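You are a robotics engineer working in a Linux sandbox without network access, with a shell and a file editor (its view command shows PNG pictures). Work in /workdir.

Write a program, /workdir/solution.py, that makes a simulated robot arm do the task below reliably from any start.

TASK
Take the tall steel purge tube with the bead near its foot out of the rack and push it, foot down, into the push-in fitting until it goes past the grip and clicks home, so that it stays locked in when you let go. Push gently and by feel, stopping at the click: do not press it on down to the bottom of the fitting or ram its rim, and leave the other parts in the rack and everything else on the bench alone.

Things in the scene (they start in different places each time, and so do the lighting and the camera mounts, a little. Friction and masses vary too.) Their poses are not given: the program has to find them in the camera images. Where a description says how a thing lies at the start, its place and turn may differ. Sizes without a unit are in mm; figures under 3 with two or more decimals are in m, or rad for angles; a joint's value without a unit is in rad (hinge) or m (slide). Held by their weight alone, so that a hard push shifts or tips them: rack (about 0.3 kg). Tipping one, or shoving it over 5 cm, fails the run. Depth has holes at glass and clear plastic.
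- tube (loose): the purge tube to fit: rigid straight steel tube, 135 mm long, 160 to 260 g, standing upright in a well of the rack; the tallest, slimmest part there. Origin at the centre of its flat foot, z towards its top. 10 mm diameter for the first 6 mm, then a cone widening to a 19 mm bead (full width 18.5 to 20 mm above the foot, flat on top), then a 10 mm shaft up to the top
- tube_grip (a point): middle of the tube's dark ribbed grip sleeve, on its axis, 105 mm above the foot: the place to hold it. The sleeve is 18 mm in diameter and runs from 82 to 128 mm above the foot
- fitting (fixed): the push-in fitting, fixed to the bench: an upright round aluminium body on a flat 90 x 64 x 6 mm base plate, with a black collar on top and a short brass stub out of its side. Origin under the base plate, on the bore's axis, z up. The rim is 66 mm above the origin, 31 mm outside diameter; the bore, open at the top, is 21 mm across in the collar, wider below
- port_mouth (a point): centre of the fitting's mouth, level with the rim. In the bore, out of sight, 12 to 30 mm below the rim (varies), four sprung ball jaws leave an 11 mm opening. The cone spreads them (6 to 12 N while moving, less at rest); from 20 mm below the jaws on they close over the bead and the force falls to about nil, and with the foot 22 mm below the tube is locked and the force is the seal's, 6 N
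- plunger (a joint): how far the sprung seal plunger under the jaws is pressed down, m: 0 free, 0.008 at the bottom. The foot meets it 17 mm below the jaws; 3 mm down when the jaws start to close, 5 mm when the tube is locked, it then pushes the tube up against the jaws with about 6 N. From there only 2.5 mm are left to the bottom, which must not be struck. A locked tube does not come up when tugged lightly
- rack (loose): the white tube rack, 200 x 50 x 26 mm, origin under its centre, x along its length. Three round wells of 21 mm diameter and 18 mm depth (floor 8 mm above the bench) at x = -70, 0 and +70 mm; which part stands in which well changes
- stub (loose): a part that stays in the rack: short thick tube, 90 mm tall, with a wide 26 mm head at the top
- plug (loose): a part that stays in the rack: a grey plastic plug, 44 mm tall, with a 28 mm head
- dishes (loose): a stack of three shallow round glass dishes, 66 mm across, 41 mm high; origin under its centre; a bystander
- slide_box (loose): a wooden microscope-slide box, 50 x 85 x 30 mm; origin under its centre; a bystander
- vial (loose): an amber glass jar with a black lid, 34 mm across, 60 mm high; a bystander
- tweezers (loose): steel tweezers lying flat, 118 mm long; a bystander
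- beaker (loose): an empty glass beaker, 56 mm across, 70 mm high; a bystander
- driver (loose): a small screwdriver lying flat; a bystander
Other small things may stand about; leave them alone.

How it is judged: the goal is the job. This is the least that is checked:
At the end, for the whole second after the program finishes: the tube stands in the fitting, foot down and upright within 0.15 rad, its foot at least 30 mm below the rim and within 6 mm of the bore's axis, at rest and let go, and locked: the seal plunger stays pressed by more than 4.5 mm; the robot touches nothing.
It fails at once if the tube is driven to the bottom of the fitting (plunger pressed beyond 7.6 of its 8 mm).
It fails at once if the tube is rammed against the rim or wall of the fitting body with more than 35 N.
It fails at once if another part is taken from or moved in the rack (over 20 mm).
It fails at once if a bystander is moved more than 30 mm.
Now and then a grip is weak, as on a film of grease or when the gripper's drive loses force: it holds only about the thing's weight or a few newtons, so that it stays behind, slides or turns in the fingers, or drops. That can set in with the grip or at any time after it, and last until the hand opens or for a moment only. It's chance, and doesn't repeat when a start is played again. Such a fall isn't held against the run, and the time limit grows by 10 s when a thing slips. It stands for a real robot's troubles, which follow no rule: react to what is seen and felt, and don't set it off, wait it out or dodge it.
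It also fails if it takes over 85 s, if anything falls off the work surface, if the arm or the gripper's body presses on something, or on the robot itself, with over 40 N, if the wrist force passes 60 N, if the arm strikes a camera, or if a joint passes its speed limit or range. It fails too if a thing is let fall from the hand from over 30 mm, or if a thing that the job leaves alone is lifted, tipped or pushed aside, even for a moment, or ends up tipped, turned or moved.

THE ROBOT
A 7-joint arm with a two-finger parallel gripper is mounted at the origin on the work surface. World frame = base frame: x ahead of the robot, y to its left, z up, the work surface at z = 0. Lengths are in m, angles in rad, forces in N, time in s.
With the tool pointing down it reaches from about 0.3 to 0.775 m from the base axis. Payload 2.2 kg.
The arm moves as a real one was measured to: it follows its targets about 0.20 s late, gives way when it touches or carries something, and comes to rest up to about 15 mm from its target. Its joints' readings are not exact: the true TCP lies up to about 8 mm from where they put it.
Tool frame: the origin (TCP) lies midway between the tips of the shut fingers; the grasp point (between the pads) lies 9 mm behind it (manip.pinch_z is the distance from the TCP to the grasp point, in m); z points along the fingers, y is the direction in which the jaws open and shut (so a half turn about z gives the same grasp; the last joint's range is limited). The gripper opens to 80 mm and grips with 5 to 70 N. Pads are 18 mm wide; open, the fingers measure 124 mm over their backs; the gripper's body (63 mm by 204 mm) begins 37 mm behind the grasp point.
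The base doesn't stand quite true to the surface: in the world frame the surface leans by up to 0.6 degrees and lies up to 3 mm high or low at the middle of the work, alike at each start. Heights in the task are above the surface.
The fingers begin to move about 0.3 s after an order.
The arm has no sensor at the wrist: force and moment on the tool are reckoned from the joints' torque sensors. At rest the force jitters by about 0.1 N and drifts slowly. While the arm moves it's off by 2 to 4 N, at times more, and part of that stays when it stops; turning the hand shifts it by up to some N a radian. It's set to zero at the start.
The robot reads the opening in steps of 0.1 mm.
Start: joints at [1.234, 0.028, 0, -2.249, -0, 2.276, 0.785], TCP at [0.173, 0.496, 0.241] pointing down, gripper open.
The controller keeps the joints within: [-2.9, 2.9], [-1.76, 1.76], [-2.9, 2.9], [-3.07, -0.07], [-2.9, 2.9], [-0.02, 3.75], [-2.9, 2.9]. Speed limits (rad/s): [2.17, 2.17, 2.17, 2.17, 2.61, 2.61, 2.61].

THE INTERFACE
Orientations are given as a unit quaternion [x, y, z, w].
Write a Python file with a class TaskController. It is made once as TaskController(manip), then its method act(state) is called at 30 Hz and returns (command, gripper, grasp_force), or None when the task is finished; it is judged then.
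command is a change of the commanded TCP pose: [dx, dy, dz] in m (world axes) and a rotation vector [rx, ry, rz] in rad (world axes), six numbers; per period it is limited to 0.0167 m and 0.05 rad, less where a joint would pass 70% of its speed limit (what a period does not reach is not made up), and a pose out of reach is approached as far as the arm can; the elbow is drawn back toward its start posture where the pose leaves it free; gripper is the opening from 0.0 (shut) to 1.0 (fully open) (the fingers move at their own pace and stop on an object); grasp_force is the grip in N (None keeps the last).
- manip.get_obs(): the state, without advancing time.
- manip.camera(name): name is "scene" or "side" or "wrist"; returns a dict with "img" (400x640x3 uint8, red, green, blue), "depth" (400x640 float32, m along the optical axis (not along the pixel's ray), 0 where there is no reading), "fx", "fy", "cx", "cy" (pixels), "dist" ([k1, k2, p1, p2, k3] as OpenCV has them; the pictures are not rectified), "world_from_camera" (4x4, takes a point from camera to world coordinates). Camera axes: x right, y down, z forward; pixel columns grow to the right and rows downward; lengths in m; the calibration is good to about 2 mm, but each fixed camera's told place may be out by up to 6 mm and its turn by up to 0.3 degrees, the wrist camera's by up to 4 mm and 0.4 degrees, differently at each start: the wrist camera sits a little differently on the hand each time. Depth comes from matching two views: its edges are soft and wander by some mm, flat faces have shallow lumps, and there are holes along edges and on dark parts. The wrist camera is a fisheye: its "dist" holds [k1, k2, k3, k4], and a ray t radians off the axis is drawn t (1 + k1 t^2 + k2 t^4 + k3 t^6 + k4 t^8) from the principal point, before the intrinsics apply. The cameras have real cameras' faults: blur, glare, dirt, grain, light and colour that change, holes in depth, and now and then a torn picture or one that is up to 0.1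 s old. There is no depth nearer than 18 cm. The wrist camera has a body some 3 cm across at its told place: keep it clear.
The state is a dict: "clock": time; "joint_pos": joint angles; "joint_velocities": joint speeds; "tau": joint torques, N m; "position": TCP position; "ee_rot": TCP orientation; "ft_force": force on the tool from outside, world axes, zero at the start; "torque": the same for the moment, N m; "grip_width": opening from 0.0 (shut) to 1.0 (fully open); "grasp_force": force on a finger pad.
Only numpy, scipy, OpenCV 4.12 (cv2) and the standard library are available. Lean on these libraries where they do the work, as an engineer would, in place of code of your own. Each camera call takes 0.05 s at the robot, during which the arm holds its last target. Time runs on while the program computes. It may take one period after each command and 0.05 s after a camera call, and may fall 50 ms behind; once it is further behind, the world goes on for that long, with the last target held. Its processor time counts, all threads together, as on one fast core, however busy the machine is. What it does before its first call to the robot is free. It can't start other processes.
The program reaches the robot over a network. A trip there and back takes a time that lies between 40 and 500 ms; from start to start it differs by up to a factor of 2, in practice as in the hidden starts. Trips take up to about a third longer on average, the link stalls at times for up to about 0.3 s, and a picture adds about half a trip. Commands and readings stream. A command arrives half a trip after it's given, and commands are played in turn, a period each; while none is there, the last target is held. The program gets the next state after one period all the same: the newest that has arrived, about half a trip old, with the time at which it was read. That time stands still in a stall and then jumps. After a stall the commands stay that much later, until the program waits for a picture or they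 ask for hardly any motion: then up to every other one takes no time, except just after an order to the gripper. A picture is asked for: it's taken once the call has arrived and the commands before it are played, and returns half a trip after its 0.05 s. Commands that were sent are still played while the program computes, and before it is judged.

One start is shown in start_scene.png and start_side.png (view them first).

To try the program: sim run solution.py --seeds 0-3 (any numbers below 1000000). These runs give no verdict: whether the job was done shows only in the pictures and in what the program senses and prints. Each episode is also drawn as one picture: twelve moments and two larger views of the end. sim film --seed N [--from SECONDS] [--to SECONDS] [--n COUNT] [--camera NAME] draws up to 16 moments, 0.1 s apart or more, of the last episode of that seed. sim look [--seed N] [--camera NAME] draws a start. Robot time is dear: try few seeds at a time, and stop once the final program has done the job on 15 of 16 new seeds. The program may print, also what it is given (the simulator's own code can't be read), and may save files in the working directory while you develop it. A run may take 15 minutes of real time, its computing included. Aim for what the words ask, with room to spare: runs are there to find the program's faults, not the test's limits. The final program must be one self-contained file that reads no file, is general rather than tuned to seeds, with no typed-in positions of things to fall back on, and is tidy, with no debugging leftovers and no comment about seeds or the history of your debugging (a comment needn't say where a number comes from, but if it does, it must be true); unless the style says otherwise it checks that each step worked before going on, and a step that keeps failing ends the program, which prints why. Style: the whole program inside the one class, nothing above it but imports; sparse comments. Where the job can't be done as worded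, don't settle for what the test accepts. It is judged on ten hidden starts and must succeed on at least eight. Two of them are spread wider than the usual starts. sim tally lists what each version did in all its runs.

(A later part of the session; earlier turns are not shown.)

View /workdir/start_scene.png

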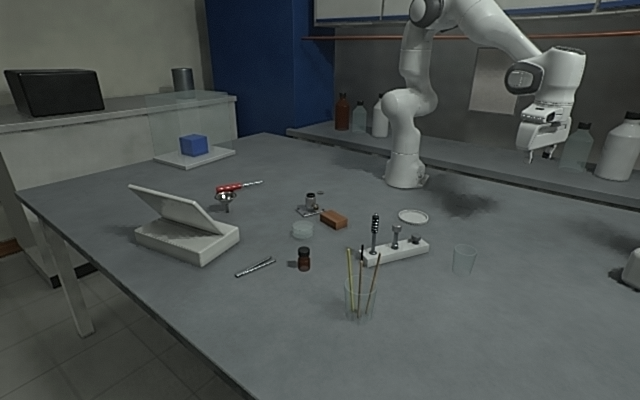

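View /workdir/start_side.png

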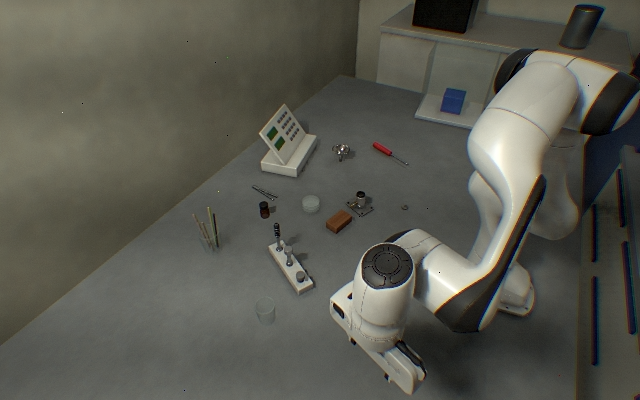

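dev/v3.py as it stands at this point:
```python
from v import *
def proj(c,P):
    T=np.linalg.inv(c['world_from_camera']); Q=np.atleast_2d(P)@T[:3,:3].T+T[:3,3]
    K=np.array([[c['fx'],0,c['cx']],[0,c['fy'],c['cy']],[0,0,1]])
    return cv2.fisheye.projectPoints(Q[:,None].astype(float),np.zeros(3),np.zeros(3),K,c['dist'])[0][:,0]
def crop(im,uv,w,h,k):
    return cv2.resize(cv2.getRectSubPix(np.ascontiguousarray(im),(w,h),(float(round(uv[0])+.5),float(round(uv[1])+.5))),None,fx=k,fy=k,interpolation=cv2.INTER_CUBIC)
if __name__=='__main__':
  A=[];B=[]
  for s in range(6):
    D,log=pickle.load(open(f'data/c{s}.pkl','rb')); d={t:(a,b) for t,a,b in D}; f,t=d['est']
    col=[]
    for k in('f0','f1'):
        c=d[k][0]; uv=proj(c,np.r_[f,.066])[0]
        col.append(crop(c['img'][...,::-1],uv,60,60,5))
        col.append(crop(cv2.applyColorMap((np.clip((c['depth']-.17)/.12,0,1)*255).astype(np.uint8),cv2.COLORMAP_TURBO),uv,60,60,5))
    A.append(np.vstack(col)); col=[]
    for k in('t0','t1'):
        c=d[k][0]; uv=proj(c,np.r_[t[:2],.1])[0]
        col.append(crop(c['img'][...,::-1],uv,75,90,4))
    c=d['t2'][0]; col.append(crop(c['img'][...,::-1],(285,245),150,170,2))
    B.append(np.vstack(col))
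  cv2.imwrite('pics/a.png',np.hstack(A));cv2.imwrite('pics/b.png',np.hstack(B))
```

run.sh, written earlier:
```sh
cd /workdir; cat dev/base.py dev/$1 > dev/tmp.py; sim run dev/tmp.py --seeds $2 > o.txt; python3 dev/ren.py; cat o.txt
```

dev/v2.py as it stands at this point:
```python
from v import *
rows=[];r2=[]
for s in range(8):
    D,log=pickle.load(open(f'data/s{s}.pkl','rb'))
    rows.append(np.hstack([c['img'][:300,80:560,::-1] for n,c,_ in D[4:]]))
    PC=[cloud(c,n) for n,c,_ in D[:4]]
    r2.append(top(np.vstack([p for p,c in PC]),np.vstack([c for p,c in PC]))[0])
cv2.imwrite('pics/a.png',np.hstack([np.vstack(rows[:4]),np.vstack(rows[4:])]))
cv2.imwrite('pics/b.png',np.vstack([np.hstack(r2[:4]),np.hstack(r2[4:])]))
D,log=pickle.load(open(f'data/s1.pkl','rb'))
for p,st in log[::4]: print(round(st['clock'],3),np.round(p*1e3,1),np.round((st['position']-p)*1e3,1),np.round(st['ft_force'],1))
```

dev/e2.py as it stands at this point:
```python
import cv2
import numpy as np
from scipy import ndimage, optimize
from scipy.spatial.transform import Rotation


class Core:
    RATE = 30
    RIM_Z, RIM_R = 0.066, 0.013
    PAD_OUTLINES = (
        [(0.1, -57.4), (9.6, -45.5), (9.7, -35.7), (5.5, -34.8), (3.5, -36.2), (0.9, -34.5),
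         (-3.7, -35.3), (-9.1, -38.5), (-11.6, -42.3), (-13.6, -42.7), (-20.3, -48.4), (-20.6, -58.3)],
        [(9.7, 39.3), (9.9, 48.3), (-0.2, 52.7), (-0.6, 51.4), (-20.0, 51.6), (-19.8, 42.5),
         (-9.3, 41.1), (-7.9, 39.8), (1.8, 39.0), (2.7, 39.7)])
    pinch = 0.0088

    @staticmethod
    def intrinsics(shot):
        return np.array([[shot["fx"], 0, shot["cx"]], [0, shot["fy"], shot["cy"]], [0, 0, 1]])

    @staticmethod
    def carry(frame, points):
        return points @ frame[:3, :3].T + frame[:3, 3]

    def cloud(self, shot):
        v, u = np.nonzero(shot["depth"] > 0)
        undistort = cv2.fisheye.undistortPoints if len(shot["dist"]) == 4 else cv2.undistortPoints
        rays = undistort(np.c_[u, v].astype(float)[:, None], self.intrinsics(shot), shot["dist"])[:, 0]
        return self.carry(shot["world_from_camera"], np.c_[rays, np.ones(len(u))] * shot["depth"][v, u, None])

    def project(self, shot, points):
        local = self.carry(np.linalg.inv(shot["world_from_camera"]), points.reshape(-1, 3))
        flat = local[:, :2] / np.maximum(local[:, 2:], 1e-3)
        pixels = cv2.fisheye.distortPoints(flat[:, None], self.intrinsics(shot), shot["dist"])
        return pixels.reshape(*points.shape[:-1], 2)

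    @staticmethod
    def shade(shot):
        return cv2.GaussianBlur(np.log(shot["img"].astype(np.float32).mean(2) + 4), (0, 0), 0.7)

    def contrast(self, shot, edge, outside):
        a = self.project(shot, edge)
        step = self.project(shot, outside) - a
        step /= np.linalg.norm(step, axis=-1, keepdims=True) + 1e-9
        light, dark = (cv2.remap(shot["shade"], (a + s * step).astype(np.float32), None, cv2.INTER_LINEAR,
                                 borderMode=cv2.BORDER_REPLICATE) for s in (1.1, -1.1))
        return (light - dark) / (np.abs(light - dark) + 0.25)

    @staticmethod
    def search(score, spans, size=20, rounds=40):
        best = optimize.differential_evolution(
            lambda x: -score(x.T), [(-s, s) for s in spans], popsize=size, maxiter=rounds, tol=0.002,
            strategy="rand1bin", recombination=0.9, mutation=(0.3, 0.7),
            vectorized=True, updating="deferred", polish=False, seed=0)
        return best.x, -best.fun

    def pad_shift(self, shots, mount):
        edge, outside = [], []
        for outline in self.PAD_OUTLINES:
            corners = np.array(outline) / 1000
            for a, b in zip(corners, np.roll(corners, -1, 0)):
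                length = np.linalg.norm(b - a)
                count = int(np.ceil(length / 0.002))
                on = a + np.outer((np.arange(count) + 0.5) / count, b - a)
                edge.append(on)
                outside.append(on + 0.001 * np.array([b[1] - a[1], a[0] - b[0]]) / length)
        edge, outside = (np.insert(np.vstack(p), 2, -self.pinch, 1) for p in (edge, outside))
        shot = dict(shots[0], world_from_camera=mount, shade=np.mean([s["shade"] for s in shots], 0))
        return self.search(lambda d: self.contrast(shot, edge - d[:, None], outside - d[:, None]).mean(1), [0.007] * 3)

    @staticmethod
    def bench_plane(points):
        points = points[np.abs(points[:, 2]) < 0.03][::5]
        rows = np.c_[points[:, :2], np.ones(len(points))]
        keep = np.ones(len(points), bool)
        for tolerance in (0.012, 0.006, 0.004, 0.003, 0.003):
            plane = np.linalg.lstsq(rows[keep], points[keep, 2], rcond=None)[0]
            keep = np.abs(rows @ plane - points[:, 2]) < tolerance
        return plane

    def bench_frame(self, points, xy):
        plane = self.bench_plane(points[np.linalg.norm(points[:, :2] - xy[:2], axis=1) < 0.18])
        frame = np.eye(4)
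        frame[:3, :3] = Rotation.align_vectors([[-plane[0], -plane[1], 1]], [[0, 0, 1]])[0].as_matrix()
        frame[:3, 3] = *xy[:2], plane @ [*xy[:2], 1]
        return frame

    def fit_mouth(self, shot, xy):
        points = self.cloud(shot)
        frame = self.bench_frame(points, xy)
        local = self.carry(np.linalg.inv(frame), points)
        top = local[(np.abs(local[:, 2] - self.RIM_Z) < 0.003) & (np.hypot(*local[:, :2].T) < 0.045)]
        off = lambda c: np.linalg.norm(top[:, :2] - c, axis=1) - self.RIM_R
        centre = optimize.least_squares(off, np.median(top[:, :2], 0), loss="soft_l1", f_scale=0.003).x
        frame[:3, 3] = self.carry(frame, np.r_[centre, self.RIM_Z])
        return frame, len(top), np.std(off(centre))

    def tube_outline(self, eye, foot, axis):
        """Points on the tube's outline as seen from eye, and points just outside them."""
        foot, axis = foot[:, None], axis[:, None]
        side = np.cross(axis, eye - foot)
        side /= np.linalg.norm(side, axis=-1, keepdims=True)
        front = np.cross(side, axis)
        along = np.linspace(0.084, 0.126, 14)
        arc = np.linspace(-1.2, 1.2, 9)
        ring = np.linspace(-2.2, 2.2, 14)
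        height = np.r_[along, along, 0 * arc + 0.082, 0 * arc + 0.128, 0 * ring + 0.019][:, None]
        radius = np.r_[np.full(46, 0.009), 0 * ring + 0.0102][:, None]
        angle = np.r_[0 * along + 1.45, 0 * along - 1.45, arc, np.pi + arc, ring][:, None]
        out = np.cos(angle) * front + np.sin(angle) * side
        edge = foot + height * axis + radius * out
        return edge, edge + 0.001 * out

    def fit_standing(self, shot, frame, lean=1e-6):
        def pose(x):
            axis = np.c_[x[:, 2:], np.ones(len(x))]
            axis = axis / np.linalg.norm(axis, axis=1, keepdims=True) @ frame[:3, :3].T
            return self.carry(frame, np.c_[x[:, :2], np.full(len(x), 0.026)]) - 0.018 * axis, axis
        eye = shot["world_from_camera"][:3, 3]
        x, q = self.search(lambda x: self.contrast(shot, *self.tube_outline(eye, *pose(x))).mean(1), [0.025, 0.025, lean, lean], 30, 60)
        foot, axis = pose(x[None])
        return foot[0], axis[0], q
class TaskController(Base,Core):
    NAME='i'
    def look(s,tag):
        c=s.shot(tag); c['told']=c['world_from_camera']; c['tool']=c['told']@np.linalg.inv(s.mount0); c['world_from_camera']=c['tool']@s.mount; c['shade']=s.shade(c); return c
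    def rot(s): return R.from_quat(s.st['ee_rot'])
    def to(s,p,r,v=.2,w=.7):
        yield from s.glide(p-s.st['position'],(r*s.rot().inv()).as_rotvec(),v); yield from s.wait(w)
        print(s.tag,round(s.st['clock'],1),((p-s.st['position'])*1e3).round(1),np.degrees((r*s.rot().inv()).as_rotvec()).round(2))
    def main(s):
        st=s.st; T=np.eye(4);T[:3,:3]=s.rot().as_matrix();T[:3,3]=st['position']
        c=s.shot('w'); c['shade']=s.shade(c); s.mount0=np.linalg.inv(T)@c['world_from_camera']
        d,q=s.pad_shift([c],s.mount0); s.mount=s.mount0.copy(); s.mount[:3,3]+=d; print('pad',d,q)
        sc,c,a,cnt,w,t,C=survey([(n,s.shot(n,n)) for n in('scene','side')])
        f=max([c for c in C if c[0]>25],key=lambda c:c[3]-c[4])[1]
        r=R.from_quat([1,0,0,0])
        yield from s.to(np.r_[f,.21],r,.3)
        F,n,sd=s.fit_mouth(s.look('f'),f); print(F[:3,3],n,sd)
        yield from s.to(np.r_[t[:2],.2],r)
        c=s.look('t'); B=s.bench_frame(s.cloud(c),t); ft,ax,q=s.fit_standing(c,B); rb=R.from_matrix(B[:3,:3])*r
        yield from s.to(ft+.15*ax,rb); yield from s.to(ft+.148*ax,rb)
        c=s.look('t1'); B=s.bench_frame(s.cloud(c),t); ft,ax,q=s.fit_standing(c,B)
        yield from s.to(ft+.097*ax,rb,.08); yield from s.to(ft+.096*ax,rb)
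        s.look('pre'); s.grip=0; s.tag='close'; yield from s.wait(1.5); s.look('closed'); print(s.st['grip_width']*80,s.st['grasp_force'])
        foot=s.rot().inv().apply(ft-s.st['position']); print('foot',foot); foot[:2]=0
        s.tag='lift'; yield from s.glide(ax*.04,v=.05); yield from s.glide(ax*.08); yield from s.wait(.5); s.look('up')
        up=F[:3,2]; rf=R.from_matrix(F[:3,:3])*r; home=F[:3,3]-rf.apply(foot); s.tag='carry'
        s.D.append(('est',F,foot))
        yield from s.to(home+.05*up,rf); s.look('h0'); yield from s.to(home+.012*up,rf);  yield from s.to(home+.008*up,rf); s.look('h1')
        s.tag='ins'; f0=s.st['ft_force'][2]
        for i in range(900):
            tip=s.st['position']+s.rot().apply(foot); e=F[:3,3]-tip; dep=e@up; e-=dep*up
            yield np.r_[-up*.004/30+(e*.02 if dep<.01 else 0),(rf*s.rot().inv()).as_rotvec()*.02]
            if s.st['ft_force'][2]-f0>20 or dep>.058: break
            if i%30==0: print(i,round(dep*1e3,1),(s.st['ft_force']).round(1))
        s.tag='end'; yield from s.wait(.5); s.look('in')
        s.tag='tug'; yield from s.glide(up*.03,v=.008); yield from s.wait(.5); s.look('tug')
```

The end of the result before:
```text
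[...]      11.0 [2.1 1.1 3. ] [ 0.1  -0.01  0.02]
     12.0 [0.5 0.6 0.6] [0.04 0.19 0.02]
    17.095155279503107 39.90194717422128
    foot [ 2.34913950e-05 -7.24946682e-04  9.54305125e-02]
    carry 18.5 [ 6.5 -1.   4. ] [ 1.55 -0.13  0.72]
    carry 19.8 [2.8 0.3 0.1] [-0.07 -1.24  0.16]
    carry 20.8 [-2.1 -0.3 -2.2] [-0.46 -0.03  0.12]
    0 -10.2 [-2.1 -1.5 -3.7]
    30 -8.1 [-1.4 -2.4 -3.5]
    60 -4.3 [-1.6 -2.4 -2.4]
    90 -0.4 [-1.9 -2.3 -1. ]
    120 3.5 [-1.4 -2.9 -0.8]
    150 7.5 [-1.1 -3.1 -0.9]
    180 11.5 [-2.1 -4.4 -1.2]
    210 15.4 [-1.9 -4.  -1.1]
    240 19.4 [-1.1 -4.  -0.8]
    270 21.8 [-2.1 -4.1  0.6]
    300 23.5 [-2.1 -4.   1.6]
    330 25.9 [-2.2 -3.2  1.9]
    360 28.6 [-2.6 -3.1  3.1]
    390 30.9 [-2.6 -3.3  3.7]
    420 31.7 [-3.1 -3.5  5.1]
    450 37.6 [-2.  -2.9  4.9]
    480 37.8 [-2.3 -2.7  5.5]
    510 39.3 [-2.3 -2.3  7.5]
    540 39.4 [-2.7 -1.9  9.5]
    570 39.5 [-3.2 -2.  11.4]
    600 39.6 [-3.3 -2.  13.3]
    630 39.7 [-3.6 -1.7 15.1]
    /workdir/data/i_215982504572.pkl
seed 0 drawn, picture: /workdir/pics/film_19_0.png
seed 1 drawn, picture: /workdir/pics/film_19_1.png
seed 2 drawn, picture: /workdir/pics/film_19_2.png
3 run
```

```bash
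cd /workdir; cat > dev/plot.py <<'E'
import cv2,numpy as np
def plot(series,title,w=600,h=380):
    im=np.full((h,w,3),255,np.uint8)
    X=np.concatenate([s[0] for s in series]);Y=np.concatenate([s[1] for s in series])
    x0,x1,y0,y1=X.min(),X.max()+1e-9,Y.min(),Y.max()+1e-9
    fx=lambda x:(35+(x-x0)/(x1-x0)*(w-45)); fy=lambda y:(h-20-(y-y0)/(y1-y0)*(h-45))
    def ticks(a,b):
        st=min([s for s in(.1,.2,.5,1,2,5,10,20,50,100) if (b-a)/s<16]+[200]); return np.arange(np.ceil(a/st)*st,b,st)
    for t in ticks(x0,x1): cv2.line(im,(int(fx(t)),20),(int(fx(t)),h-20),(225,)*3); cv2.putText(im,'%g'%round(t,2),(int(fx(t))-8,h-5),0,.4,(0,0,0))
    for t in ticks(y0,y1): cv2.line(im,(35,int(fy(t))),(w,int(fy(t))),(225,)*3); cv2.putText(im,'%g'%round(t,2),(2,int(fy(t))+4),0,.4,(0,0,0))
    for (x,y),c in zip(series,[(200,0,0),(0,0,220),(0,140,0),(0,160,220),(150,0,150)]): cv2.polylines(im,[np.c_[fx(x),fy(y)].astype(np.int32)],False,c,1,cv2.LINE_AA)
    cv2.putText(im,title,(40,14),0,.5,(0,0,0)); return im
E
cat > dev/p1.py <<'E'
from plot import *
from v3 import *
from scipy.spatial.transform import Rotation as R
A=[];B=[]
for s in range(3):
    D,log=pickle.load(open(f'data/i{s}.pkl','rb')); d={t:(a,b) for t,a,b in D}; F,foot=d['est']
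    L=[l for l in log if l[2] in('ins','end','tug')]
    t=np.array([l[1]['clock'] for l in L]); dep=np.array([(F[:3,3]-l[1]['position']-R.from_quat(l[1]['ee_rot']).apply(foot))@F[:3,2] for l in L])*1e3
    cm=-np.array([l[0]@F[:3,2] for l in L])*1e3; cm+=dep[40]-cm[40]; f=np.array([l[1]['ft_force'][2] for l in L])
    m=dep>8
    A.append(np.vstack([plot([(dep[m],f[m])],'f vs depth'),plot([(dep[m],(cm-dep)[m])],'lag vs depth'),plot([(t[m],dep[m]),(t[m],f[m]),(t[m],(cm-dep)[m])],'t')]))
    B.append(np.hstack([crop(d[k][0]['img'][...,::-1],(295,235),100,140,3) for k in('pre','closed','up','h1','in','tug')]))
cv2.imwrite('pics/a.png',np.hstack(A));cv2.imwrite('pics/b.png',np.vstack(B))
E
python3 dev/p1.py
```

View /workdir/pics/a.png

View /workdir/pics/b.png

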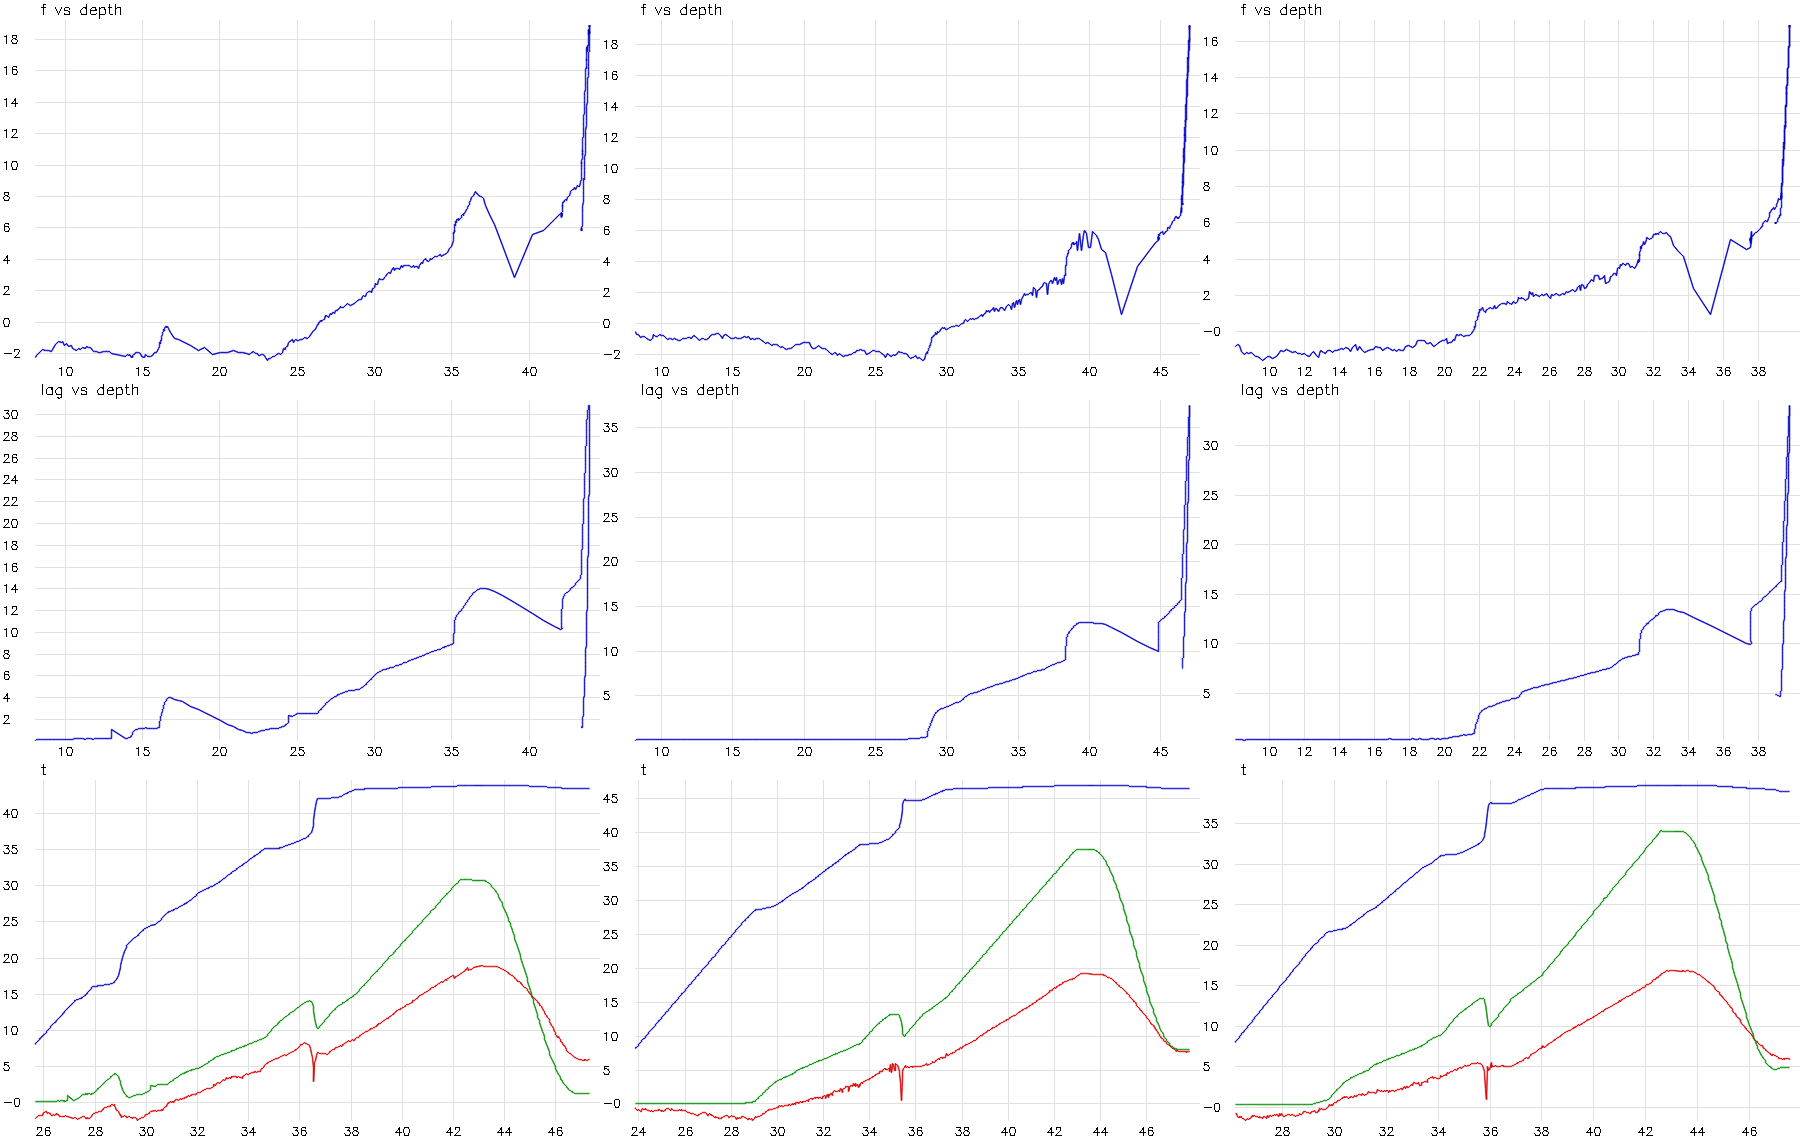

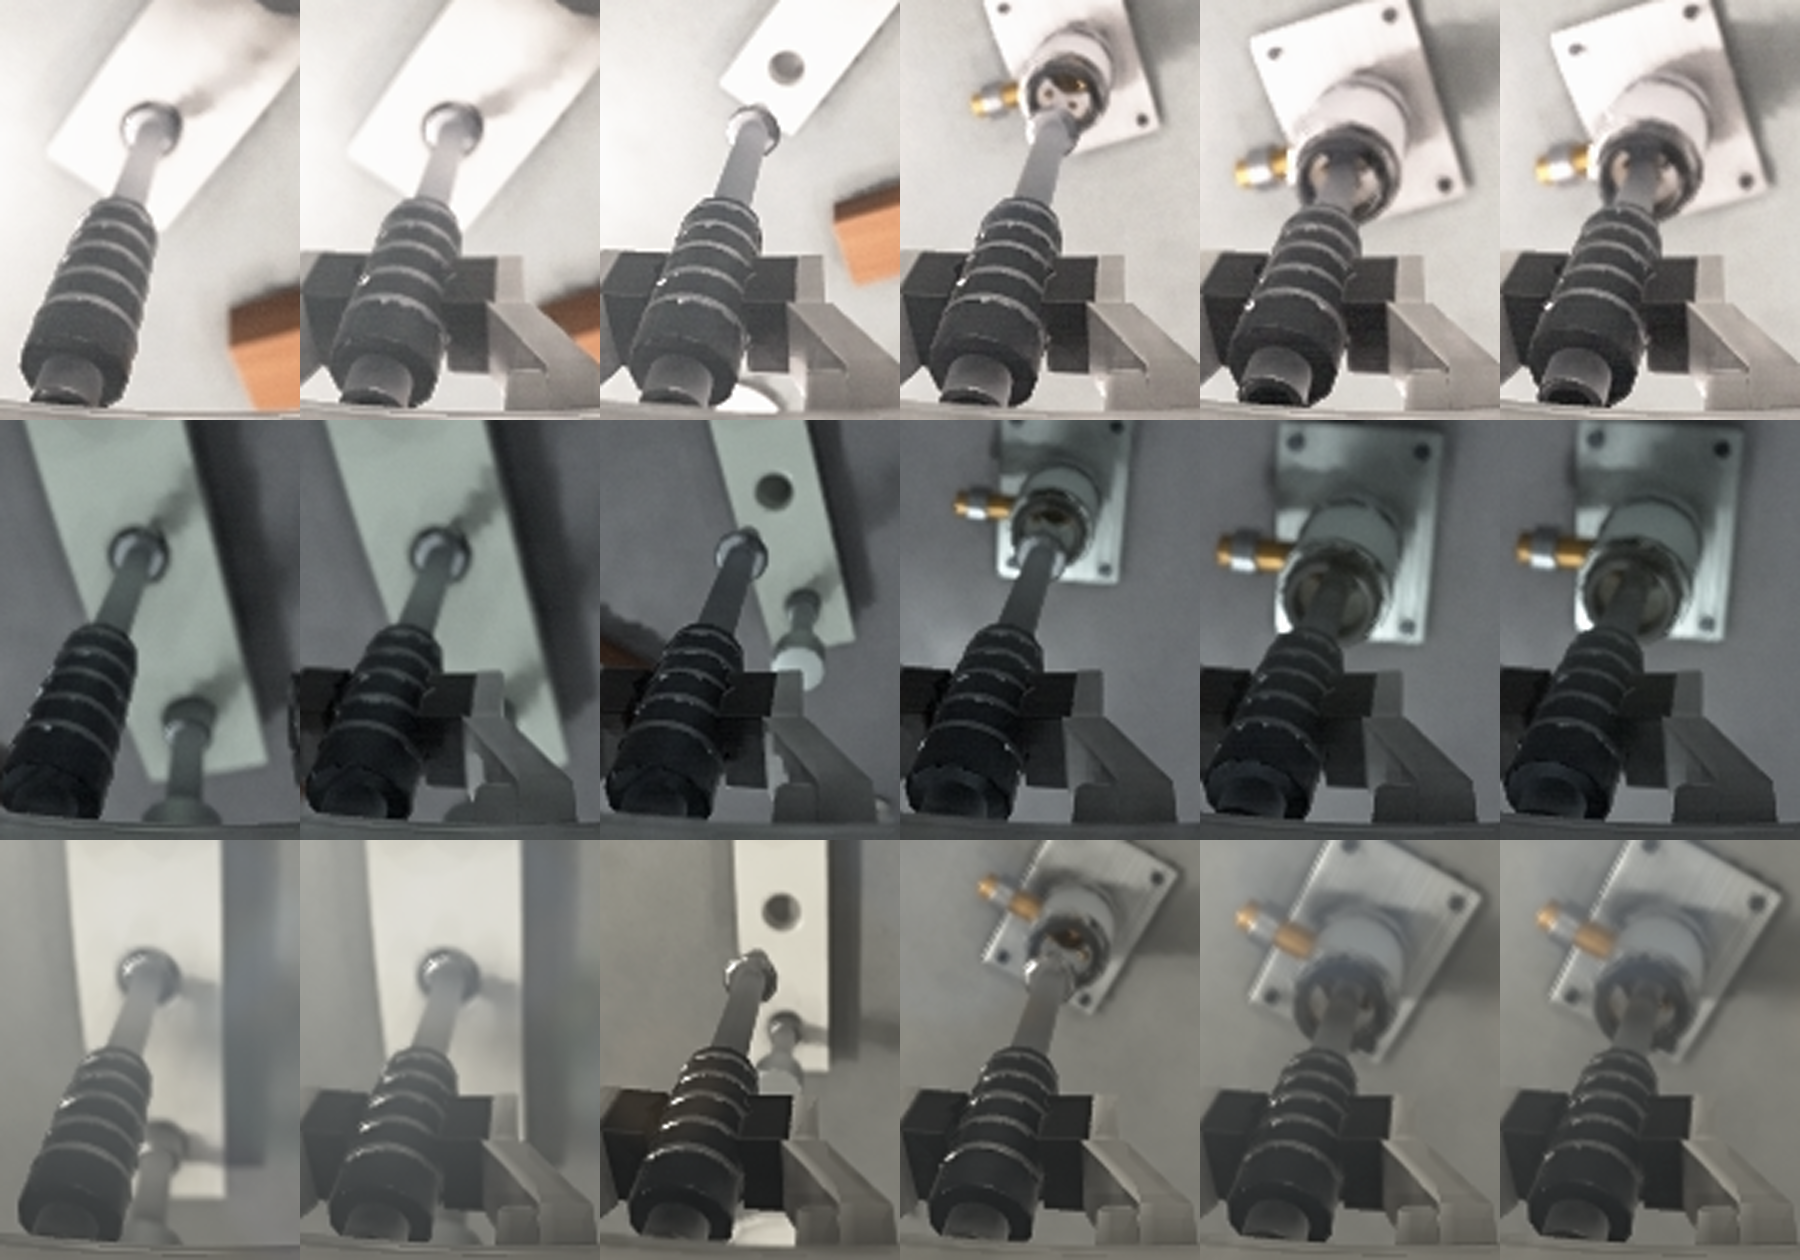

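```bash
cd /workdir; cat > dev/p2.py <<'E'
from plot import *
from v3 import *
from scipy.spatial.transform import Rotation as R
for s in range(3):
    D,log=pickle.load(open(f'data/i{s}.pkl','rb')); d={t:(a,b) for t,a,b in D}; F,foot=d['est']
    L=[l for l in log if l[2] in('ins','end','tug')]
    t=np.array([l[1]['clock'] for l in L]); dep=np.array([(F[:3,3]-l[1]['position']-R.from_quat(l[1]['ee_rot']).apply(foot))@F[:3,2] for l in L])*1e3
    cm=-np.array([l[0]@F[:3,2] for l in L])*1e3; cm+=dep[40]-cm[40]; f=np.array([l[1]['ft_force'][2] for l in L])
    i=np.argmax(np.diff(dep)*(dep[1:]>30))
    print('seed',s,'q',L[i][1]['joint_pos'].round(2),np.std(np.diff(dep[60:120])))
    for j in list(range(i-66,i-12,3))+list(range(i-12,i+10))+list(range(i+10,i+60,4)): print('%.3f %.2f %.2f %.2f'%(t[j],dep[j],cm[j]-dep[j],f[j]),L[j][1]['joint_velocities'][[1,3,5]].round(3),round(L[j][1]['grasp_force'],1))
E
python3 dev/p2.py
```

```text
seed 0 q [-0.32  0.24 -0.01 -2.31  0.    2.58  0.45] 0.021582827094944863
34.342 34.38 8.59 4.28 [ 0.004 -0.     0.006] 40.0
34.450 34.66 8.71 4.38 [0.004 0.    0.007] 40.0
34.542 34.90 8.87 4.74 [ 0.006 -0.001  0.006] 40.0
34.642 35.11 9.06 5.28 [-0.001 -0.001  0.005] 40.0
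34.742 35.12 9.45 5.51 [ 0.001 -0.001  0.005] 40.0
34.850 35.14 9.83 5.67 [ 0.001 -0.001  0.003] 40.0
34.942 35.15 10.22 5.80 [-0.002 -0.001  0.002] 40.0
35.042 35.17 10.60 6.11 [0.    0.    0.002] 40.0
35.142 35.18 10.99 6.14 [0.001 0.    0.003] 40.0
35.242 35.25 11.32 6.38 [ 0.003 -0.     0.004] 40.0
35.342 35.36 11.61 6.53 [0.004 0.001 0.004] 40.0
35.442 35.50 11.87 6.56 [0.002 0.001 0.004] 40.0
35.542 35.64 12.13 6.80 [ 0.003 -0.001  0.002] 40.0
35.642 35.77 12.40 6.92 [ 0.004 -0.001  0.004] 40.0
35.742 35.90 12.67 7.07 [0.003 0.001 0.002] 40.0
35.842 36.03 12.94 7.32 [0.002 0.    0.006] 40.0
35.942 36.16 13.21 7.62 [ 0.004 -0.     0.003] 40.0
36.042 36.30 13.47 8.02 [0.005 0.002 0.006] 40.0
36.150 36.47 13.70 8.19 [0.004 0.002 0.003] 40.0
36.175 36.51 13.79 8.29 [0.004 0.001 0.003] 40.0
36.208 36.58 13.86 8.17 [0.002 0.    0.004] 40.0
36.242 36.64 13.93 8.19 [0.006 0.    0.004] 40.0
36.283 36.74 13.96 8.06 [ 0.006 -0.001  0.006] 40.0
36.317 36.83 14.01 8.03 [0.007 0.    0.006] 40.0
36.350 36.92 14.05 8.00 [ 0.007 -0.     0.008] 40.0
36.383 37.04 14.07 7.86 [ 0.008 -0.002  0.006] 40.0
36.417 37.19 14.05 7.43 [0.011 0.001 0.006] 40.0
36.450 37.40 13.97 6.83 [ 0.017 -0.     0.008] 40.0
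36.483 37.75 13.75 6.22 [ 0.025 -0.001  0.011] 40.0
36.517 38.28 13.36 4.88 [0.042 0.002 0.018] 40.0
36.550 39.07 12.70 2.87 [ 0.061 -0.     0.021] 40.0
36.583 40.19 11.72 5.60 [ 0.072 -0.     0.062] 40.0
36.608 40.93 11.11 5.84 [0.059 0.003 0.067] 40.0
36.642 41.63 10.54 6.52 [0.04  0.    0.058] 40.0
36.675 42.01 10.30 6.94 [ 0.019 -0.002  0.036] 40.0
36.708 42.12 10.32 6.89 [0.002 0.001 0.01 ] 40.0
36.750 42.12 10.45 6.76 [-0.    -0.002  0.003] 40.0
36.775 42.11 10.60 6.76 [ 0.001 -0.     0.001] 40.0
36.808 42.11 10.73 6.75 [-0.002 -0.     0.002] 40.0
36.842 42.10 10.87 6.78 [-0.001 -0.001 -0.001] 40.0
36.883 42.10 11.00 6.82 [0.002 0.002 0.001] 40.0
37.008 42.10 11.53 6.76 [-0.001 -0.002  0.001] 40.0
37.142 42.11 12.06 7.00 [0.    0.002 0.005] 40.0
37.275 42.14 12.56 7.35 [0.    0.001 0.003] 40.0
37.408 42.18 13.06 7.62 [ 0.001 -0.002  0.003] 40.0
37.550 42.29 13.48 7.73 [0.001 0.    0.003] 40.0
37.675 42.51 13.79 8.02 [0.003 0.001 0.005] 40.0
37.808 42.75 14.08 8.39 [ 0.004 -0.001  0.006] 40.0
37.950 42.97 14.40 8.53 [ 0.003 -0.     0.005] 40.0
38.075 43.17 14.74 8.61 [0.003 0.002 0.003] 40.0
38.217 43.35 15.09 8.98 [-0.     0.     0.005] 40.0
38.342 43.36 15.61 9.28 [-0.001 -0.001  0.003] 40.0
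38.475 43.37 16.13 9.58 [0.002 0.    0.002] 40.0
seed 1 q [ 0.23  0.5   0.02 -1.9  -0.03  2.43  1.05] 0.001573119734463126
33.167 37.21 8.30 2.66 [0.003 0.    0.004] 40.0
33.267 37.43 8.48 2.55 [ 0.004 -0.     0.002] 40.0
33.367 37.69 8.62 2.95 [ 0.004 -0.002  0.006] 40.0
33.467 37.97 8.74 2.84 [ 0.006 -0.002  0.005] 40.0
33.567 38.21 8.90 2.60 [0.005 0.001 0.001] 40.0
33.667 38.30 9.21 3.06 [ 0.001 -0.001  0.001] 40.0
33.767 38.32 9.60 3.32 [0.001 0.001 0.001] 40.0
33.867 38.34 9.98 3.43 [0.002 0.001 0.001] 40.0
33.967 38.36 10.36 3.67 [ 0.    -0.001  0.001] 40.0
34.067 38.37 10.74 3.93 [-0.001 -0.001  0.001] 40.0
34.167 38.39 11.12 4.09 [ 0.001 -0.001  0.003] 40.0
34.267 38.42 11.49 4.27 [-0.001 -0.001  0.002] 40.0
34.367 38.48 11.83 4.53 [0.001 0.    0.003] 40.0
34.467 38.59 12.13 4.75 [ 0.002 -0.001  0.003] 40.0
34.567 38.72 12.39 4.98 [ 0.004 -0.001  0.005] 40.0
34.667 38.86 12.65 5.11 [ 0.003 -0.001  0.004] 40.0
34.767 39.01 12.90 5.12 [0.002 0.001 0.001] 40.0
34.867 39.17 13.15 4.72 [ 0.006  0.    -0.   ] 40.0
34.967 39.56 13.16 5.71 [ 0.007 -0.     0.006] 40.0
35.000 39.69 13.16 5.97 [0.005 0.002 0.006] 40.0
35.033 39.80 13.18 5.79 [0.007 0.001 0.006] 40.0
35.067 39.93 13.18 4.88 [ 0.008 -0.001  0.006] 40.0
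35.100 40.07 13.18 4.86 [ 0.008 -0.001  0.004] 40.0
35.133 40.22 13.16 5.91 [ 0.007 -0.002  0.009] 40.0
35.167 40.37 13.15 5.80 [0.006 0.001 0.009] 40.0
35.200 40.51 13.14 5.67 [0.007 0.001 0.008] 40.0
35.233 40.64 13.14 5.41 [0.007 0.001 0.006] 40.0
35.267 40.82 13.09 4.77 [ 0.011 -0.001  0.005] 40.0
35.300 41.11 12.94 4.55 [ 0.015 -0.002  0.008] 40.0
35.333 41.53 12.65 3.13 [ 0.027 -0.002  0.006] 40.0
35.367 42.27 12.04 0.55 [ 0.051 -0.     0.013] 40.0
35.400 43.37 11.07 3.68 [0.057 0.001 0.059] 40.0
35.433 44.20 10.38 4.73 [0.036 0.    0.041] 40.0
35.467 44.69 10.02 5.24 [0.019 0.002 0.027] 40.0
35.500 44.87 9.98 5.32 [0.003 0.    0.009] 40.0
35.533 44.87 10.12 5.61 [-0.002 -0.001  0.008] 40.0
35.567 44.84 10.28 5.52 [ 0.002 -0.003  0.009] 40.0
35.600 44.83 10.42 5.38 [-0.001  0.002  0.002] 40.0
35.633 44.83 10.55 5.47 [ 0.    -0.002  0.001] 40.0
35.667 44.82 10.69 5.40 [-0.001 -0.001  0.   ] 40.0
35.700 44.82 10.82 5.45 [ 0.    -0.002 -0.001] 40.0
35.833 44.82 11.36 5.43 [-0.     0.001  0.001] 40.0
35.967 44.82 11.89 5.47 [0.    0.001 0.001] 40.0
36.100 44.82 12.42 5.48 [-0.    -0.001 -0.001] 40.0
36.233 44.84 12.94 5.58 [0.002 0.001 0.001] 40.0
36.367 44.95 13.37 5.74 [ 0.002 -0.002  0.003] 40.0
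36.500 45.17 13.67 5.74 [ 0.004 -0.     0.004] 40.0
36.633 45.40 13.98 5.92 [ 0.001 -0.001  0.004] 40.0
36.767 45.59 14.32 6.14 [0.003 0.    0.004] 40.0
36.900 45.79 14.66 6.40 [0.    0.    0.003] 40.0
37.033 45.99 14.99 6.71 [0.003 0.001 0.004] 40.0
37.167 46.19 15.32 6.85 [0.003 0.002 0.003] 40.0
37.300 46.39 15.66 6.93 [0.004 0.001 0.003] 40.0
seed 2 q [-0.28  0.59 -0.03 -1.73  0.    2.34  0.48] 0.030553299100135583
33.675 30.01 8.28 3.50 [0.002 0.    0.003] 39.9
33.767 30.20 8.50 3.77 [0.003 0.    0.004] 39.9
33.875 30.46 8.63 3.74 [ 0.006 -0.     0.005] 39.9
33.975 30.72 8.77 3.61 [0.006 0.003 0.005] 39.9
34.075 31.02 8.87 3.67 [0.002 0.001 0.003] 39.9
34.175 31.14 9.15 3.80 [ 0.001 -0.001  0.002] 39.9
34.275 31.16 9.53 3.99 [-0.    -0.001  0.001] 39.9
34.375 31.18 9.92 4.25 [ 0.     0.001 -0.   ] 39.9
34.475 31.20 10.30 4.37 [0.    0.002 0.001] 39.9
34.575 31.22 10.67 4.50 [ 0.001  0.    -0.   ] 39.9
34.675 31.26 11.04 4.70 [0.001 0.003 0.001] 39.9
34.767 31.31 11.38 4.73 [ 0.002 -0.001  0.001] 39.9
34.875 31.42 11.67 4.97 [ 0.002 -0.     0.002] 39.9
34.975 31.57 11.93 5.06 [ 0.    -0.001  0.003] 39.9
35.075 31.72 12.17 5.14 [ 0.002 -0.     0.002] 39.9
35.175 31.87 12.42 5.13 [0.002 0.001 0.005] 39.9
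35.275 32.03 12.67 5.38 [ 0.004 -0.001  0.003] 39.9
35.375 32.19 12.91 5.40 [0.001 0.001 0.002] 39.9
35.467 32.34 13.15 5.46 [0.005 0.    0.004] 39.9
35.500 32.40 13.22 5.50 [0.004 0.    0.005] 39.9
35.542 32.48 13.28 5.40 [0.003 0.    0.003] 39.9
35.575 32.56 13.34 5.39 [0.005 0.003 0.003] 39.9
35.608 32.64 13.39 5.43 [0.003 0.    0.004] 39.9
35.642 32.73 13.44 5.46 [ 0.005 -0.     0.004] 39.9
35.675 32.83 13.47 5.31 [0.005 0.    0.005] 39.9
35.708 32.96 13.47 5.22 [0.007 0.002 0.007] 39.9
35.742 33.14 13.42 4.74 [ 0.01  -0.001  0.006] 39.9
35.775 33.40 13.29 4.42 [0.016 0.    0.006] 39.9
35.800 33.70 13.13 4.16 [0.024 0.003 0.003] 39.9
35.833 34.30 12.66 2.36 [ 0.037 -0.001  0.011] 39.9
35.867 35.25 11.84 0.96 [0.056 0.    0.025] 39.9
35.900 36.38 10.85 5.06 [0.048 0.    0.034] 40.0
35.942 37.29 10.07 4.51 [0.027 0.001 0.03 ] 39.9
35.967 37.55 9.95 4.64 [0.013 0.001 0.022] 39.9
36.008 37.61 10.02 4.99 [-0.004 -0.     0.005] 39.9
36.042 37.58 10.18 5.49 [ 0.003 -0.001  0.015] 39.9
36.075 37.56 10.33 4.87 [ 0.001  0.001 -0.002] 39.9
36.108 37.56 10.46 5.21 [-0.001  0.001 -0.   ] 39.9
36.142 37.56 10.60 5.10 [ 0.001 -0.001 -0.001] 39.9
36.175 37.56 10.74 4.99 [-0.001  0.002 -0.   ] 39.9
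36.208 37.56 10.87 5.13 [ 0.001 -0.001 -0.001] 39.9
36.333 37.56 11.40 5.03 [-0.    -0.    -0.001] 39.9
36.475 37.56 11.93 5.13 [0.    0.002 0.002] 39.9
36.608 37.56 12.47 5.06 [ 0.    -0.002 -0.   ] 39.9
36.742 37.56 13.00 5.09 [ 0.    -0.001 -0.002] 39.9
36.867 37.59 13.51 5.13 [0.002 0.001 0.001] 39.9
37.008 37.77 13.86 5.41 [ 0.002 -0.001  0.004] 39.9
37.142 38.01 14.15 5.60 [0.004 0.001 0.003] 39.9
37.275 38.21 14.48 5.77 [0.    0.001 0.004] 39.9
37.408 38.40 14.83 6.12 [0.002 0.    0.003] 39.9
37.542 38.60 15.16 6.35 [0.001 0.001 0.003] 39.9
37.675 38.80 15.49 6.71 [ 0.004 -0.     0.002] 39.9
37.808 39.00 15.83 6.91 [0.003 0.    0.002] 39.9
```

```bash
cd /workdir; cat > dev/model.py <<'E'
import numpy as np
from scipy.optimize import least_squares
# 1-D arm + fitting model; mm, N
def resist(x,jaw,val):
    pl=np.where(x>0,np.minimum(x*15,1.5+.95*x),0)
    j=np.interp(x,[-10,-9.5,1.4,2.0,2.6,3.2,4.0,4.6,5.0],[0,.35,1,.9,.65,.2,-val*.8,-val,0])*jaw
    return pl+j+np.maximum(x-8.1,0)*40
def simulate(ctrl,m,D,jaw,val,K=.62,Fc=2.8,tf=.04,delay=4,T=8,x0=-1.):
    x=x0;v=0;u=x+(resist(x,jaw,val)+Fc)/K;uf=u;dt=1/600;X=[x]*(delay+1);U=[]
    for k in range(int(T*30)):
        du=ctrl(k,X[:len(X)-delay])
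        if du is None: break
        u+=du;U.append(u)
        for _ in range(20):
            uf+=(u-uf)*dt/tf
            F=K*(uf-x)-float(resist(x,jaw,val))-D*v
            vn=v+F/m*1e3*dt; fr=Fc/m*1e3*dt
            v=np.sign(vn)*max(abs(vn)-fr,0); x+=v*dt
        X.append(x)
    return np.array(X[delay:]),np.array(U)
if __name__=='__main__':
    ref=np.array([32.34,32.40,32.48,32.56,32.64,32.73,32.83,32.96,33.14,33.40,33.70,34.30,35.25,36.38,37.29,37.55,37.61,37.58,37.56])-31.14
    def res(p):
        X,_=simulate(lambda k,X:4/30,*p,T=5); t=np.interp(4.11,np.maximum.accumulate(X)+np.arange(len(X))*1e-6,np.arange(len(X)))
        return np.interp(t+np.arange(len(ref))-12,np.arange(len(X)),X)-ref
    r=least_squares(lambda p:res([p[0],p[1],5.6,p[2]]),[5,.06,.5],diff_step=.02); print(r.x,r.fun.round(2))
    m,D,val=r.x
    for jaw in(4.5,5.6,7,9):
        out=[]
        for name,v,A,f in(('4mm/s',4,0,1),('1.5',1.5,0,1),('2Hz3',3,3,2),('2Hz5',3,5,2),('1.5Hz4',3,4,1.5),('3Hz4',3,4,3),('1Hz4',2,4,1)):
            L=[]
            for ph in np.linspace(0,1,5,endpoint=False):
                def c(k,X):
                    if X[-1]>4.2:
                        c.n+=1
                        return None if c.n>20 else (-1 if c.n<6 else 0)
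                    s=lambda k:v*k/30+A*(np.cos(2*np.pi*f*k/30)-1)
                    return s(k+1)-s(k)+(ph*v/f if k==0 else 0)
                c.n=0
                L.append(simulate(c,m,D,jaw,val,T=12)[0].max())
            out.append('%s %.1f-%.1f'%(name,min(L),max(L)))
        print(jaw,' | '.join(out))
E
python3 dev/model.py
```

```text
[ 2.14359146  0.01963815 -0.33789983] [ 0.09  0.08  0.04  0.01 -0.01 -0.02  0.    0.02  0.   -0.06 -0.06 -0.07
 -0.    0.01 -0.06  0.02 -0.02  0.01  0.03]
4.5 4mm/s 5.2-5.2 | 1.5 4.6-4.6 | 2Hz3 4.8-5.8 | 2Hz5 4.7-6.0 | 1.5Hz4 5.3-6.3 | 3Hz4 4.3-5.7 | 1Hz4 4.7-6.2
5.6 4mm/s 6.5-6.5 | 1.5 6.1-6.1 | 2Hz3 4.6-6.9 | 2Hz5 6.8-7.2 | 1.5Hz4 5.1-7.3 | 3Hz4 4.5-6.8 | 1Hz4 5.8-7.2
7 4mm/s 7.9-7.9 | 1.5 7.5-7.5 | 2Hz3 5.1-8.2 | 2Hz5 6.7-8.2 | 1.5Hz4 4.5-8.2 | 3Hz4 5.6-7.8 | 1Hz4 5.4-8.2
9 4mm/s 8.0-8.0 | 1.5 8.0-8.0 | 2Hz3 7.6-8.5 | 2Hz5 4.6-8.3 | 1.5Hz4 7.7-8.7 | 3Hz4 6.8-8.5 | 1Hz4 8.0-8.4
```

```bash
cd /workdir; python3 - <<'E'
s=open('dev/e2.py').read()
a=s.index("        s.tag='ins'")
s=s[:a]+'''        s.tag='ins'; f0=s.st['ft_force'][2]; cm=0; H=[]; n=0; tw=0
        for i in range(900):
            tip=s.st['position']+s.rot().apply(foot); e=F[:3,3]-tip; dep=e@up; e-=dep*up
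            H.append(dep); lag=cm-dep+H[0]
            v=.008 if dep<.016 else .004
            cm+=v/30
            w=TW/30 if (lag>.009 and dep>.018) or tw>0 else 0
            if tw>2: w=0
            tw+=w
            tilt=np.cross(s.rot().apply([0,0,-1]),up)
            yield np.r_[-up*v/30+(e*.03 if dep<.012 else 0),tilt*.03+up*w]
            if lag>.024 or dep>.058: break
        s.tag='end'; yield from s.wait(.2); s.look('in')
'''
open('dev/e3.py','w').write(s+"TW=0\n"); open('dev/e4.py','w').write(s.replace("NAME='i'","NAME='j'")+"TW=-.4\n")
E
bash dev/run.sh e3.py 3-6 | grep -E "seed|peaks|Error|foot"; bash dev/run.sh e4.py 1-4 | grep -E "seed|peaks|Error|foot"
cat > dev/p3.py <<'E'
from plot import *
from v3 import *
import sys
from scipy.spatial.transform import Rotation as R
A=[]
for s in sys.argv[1:]:
    D,log=pickle.load(open(f'data/{s}.pkl','rb')); d={t:(a,b) for t,a,b in D}; F,foot=d['est']
    L=[l for l in log if l[2] in('ins','end')]
    t=np.array([l[1]['clock'] for l in L]); dep=np.array([(F[:3,3]-l[1]['position']-R.from_quat(l[1]['ee_rot']).apply(foot))@F[:3,2] for l in L])*1e3
    cm=-np.array([l[0]@F[:3,2] for l in L])*1e3; cm+=dep[40]-cm[40]; f=np.array([l[1]['ft_force'][2] for l in L])
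    m=dep>dep.max()-24
    A.append(plot([(dep[m],f[m]),(dep[m],(cm-dep)[m])],s+' f, lag vs depth',470,450))
while len(A)%4: A.append(A[0]*0)
cv2.imwrite('pics/a.png',np.vstack([np.hstack(A[i:i+4]) for i in range(0,len(A),4)]))
E
python3 dev/p3.py i3 i4 i5 i6 j3 j4 j1 j2
```

View /workdir/pics/a.png

```text
seed 3: ran (41.81 s, 0.32 s of it while the program computed)
  peaks (forces smoothed over 0.04 s; joint_speed as a share of its limit): {'wrist_N': 12.84, 'joint_speed': 0.26}
    foot [0.00147708 0.00116673 0.09482415]
seed 4: ran (27.57 s, 0.29 s of it while the program computed)
  peaks (forces smoothed over 0.04 s; joint_speed as a share of its limit): {'wrist_N': 13.38, 'joint_speed': 0.41}
    foot [ 0.00499319 -0.00150339  0.09900382]
seed 5: ran (35.97 s, 0.28 s of it while the program computed)
  peaks (forces smoothed over 0.04 s; joint_speed as a share of its limit): {'wrist_N': 10.44, 'joint_speed': 0.39}
    foot [-0.0007684  -0.00019515  0.09576267]
seed 6: ran (39.43 s, 0.31 s of it while the program computed)
  peaks (forces smoothed over 0.04 s; joint_speed as a share of its limit): {'wrist_N': 10.03, 'joint_speed': 0.39}
    foot [-0.00066794  0.00024722  0.09598656]
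seed 3 drawn, picture: /workdir/pics/film_23_3.png
seed 4 drawn, picture: /workdir/pics/film_23_4.png
seed 5 drawn, picture: /workdir/pics/film_23_5.png
seed 6 drawn, picture: /workdir/pics/film_23_6.png
seed 1: ran (36.87 s, 0.21 s of it while the program computed)
  peaks (forces smoothed over 0.04 s; joint_speed as a share of its limit): {'wrist_N': 15.49, 'joint_speed': 0.59}
    foot [0.00026833 0.0003382  0.09525406]
seed 2: ran (37.54 s, 0.29 s of it while the program computed)
  peaks (forces smoothed over 0.04 s; joint_speed as a share of its limit): {'wrist_N': 12.46, 'joint_speed': 0.39}
    foot [-1.28738956e-05 -7.52410155e-04  9.54640052e-02]
seed 3: ran (41.73 s, 0.23 s of it while the program computed)
  peaks (forces smoothed over 0.04 s; joint_speed as a share of its limit): {'wrist_N': 20.49, 'joint_speed': 0.6}
    foot [0.00146388 0.00112395 0.09480055]
seed 4: ran (27.6 s, 0.28 s of it while the program computed)
  peaks (forces smoothed over 0.04 s; joint_speed as a share of its limit): {'wrist_N': 13.31, 'joint_speed': 0.41}
    foot [ 0.00494909 -0.00154726  0.09898019]
seed 1 drawn, picture: /workdir/pics/film_27_1.png
seed 2 drawn, picture: /workdir/pics/film_27_2.png
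seed 3 drawn, picture: /workdir/pics/film_27_3.png
seed 4 drawn, picture: /workdir/pics/film_27_4.png
```

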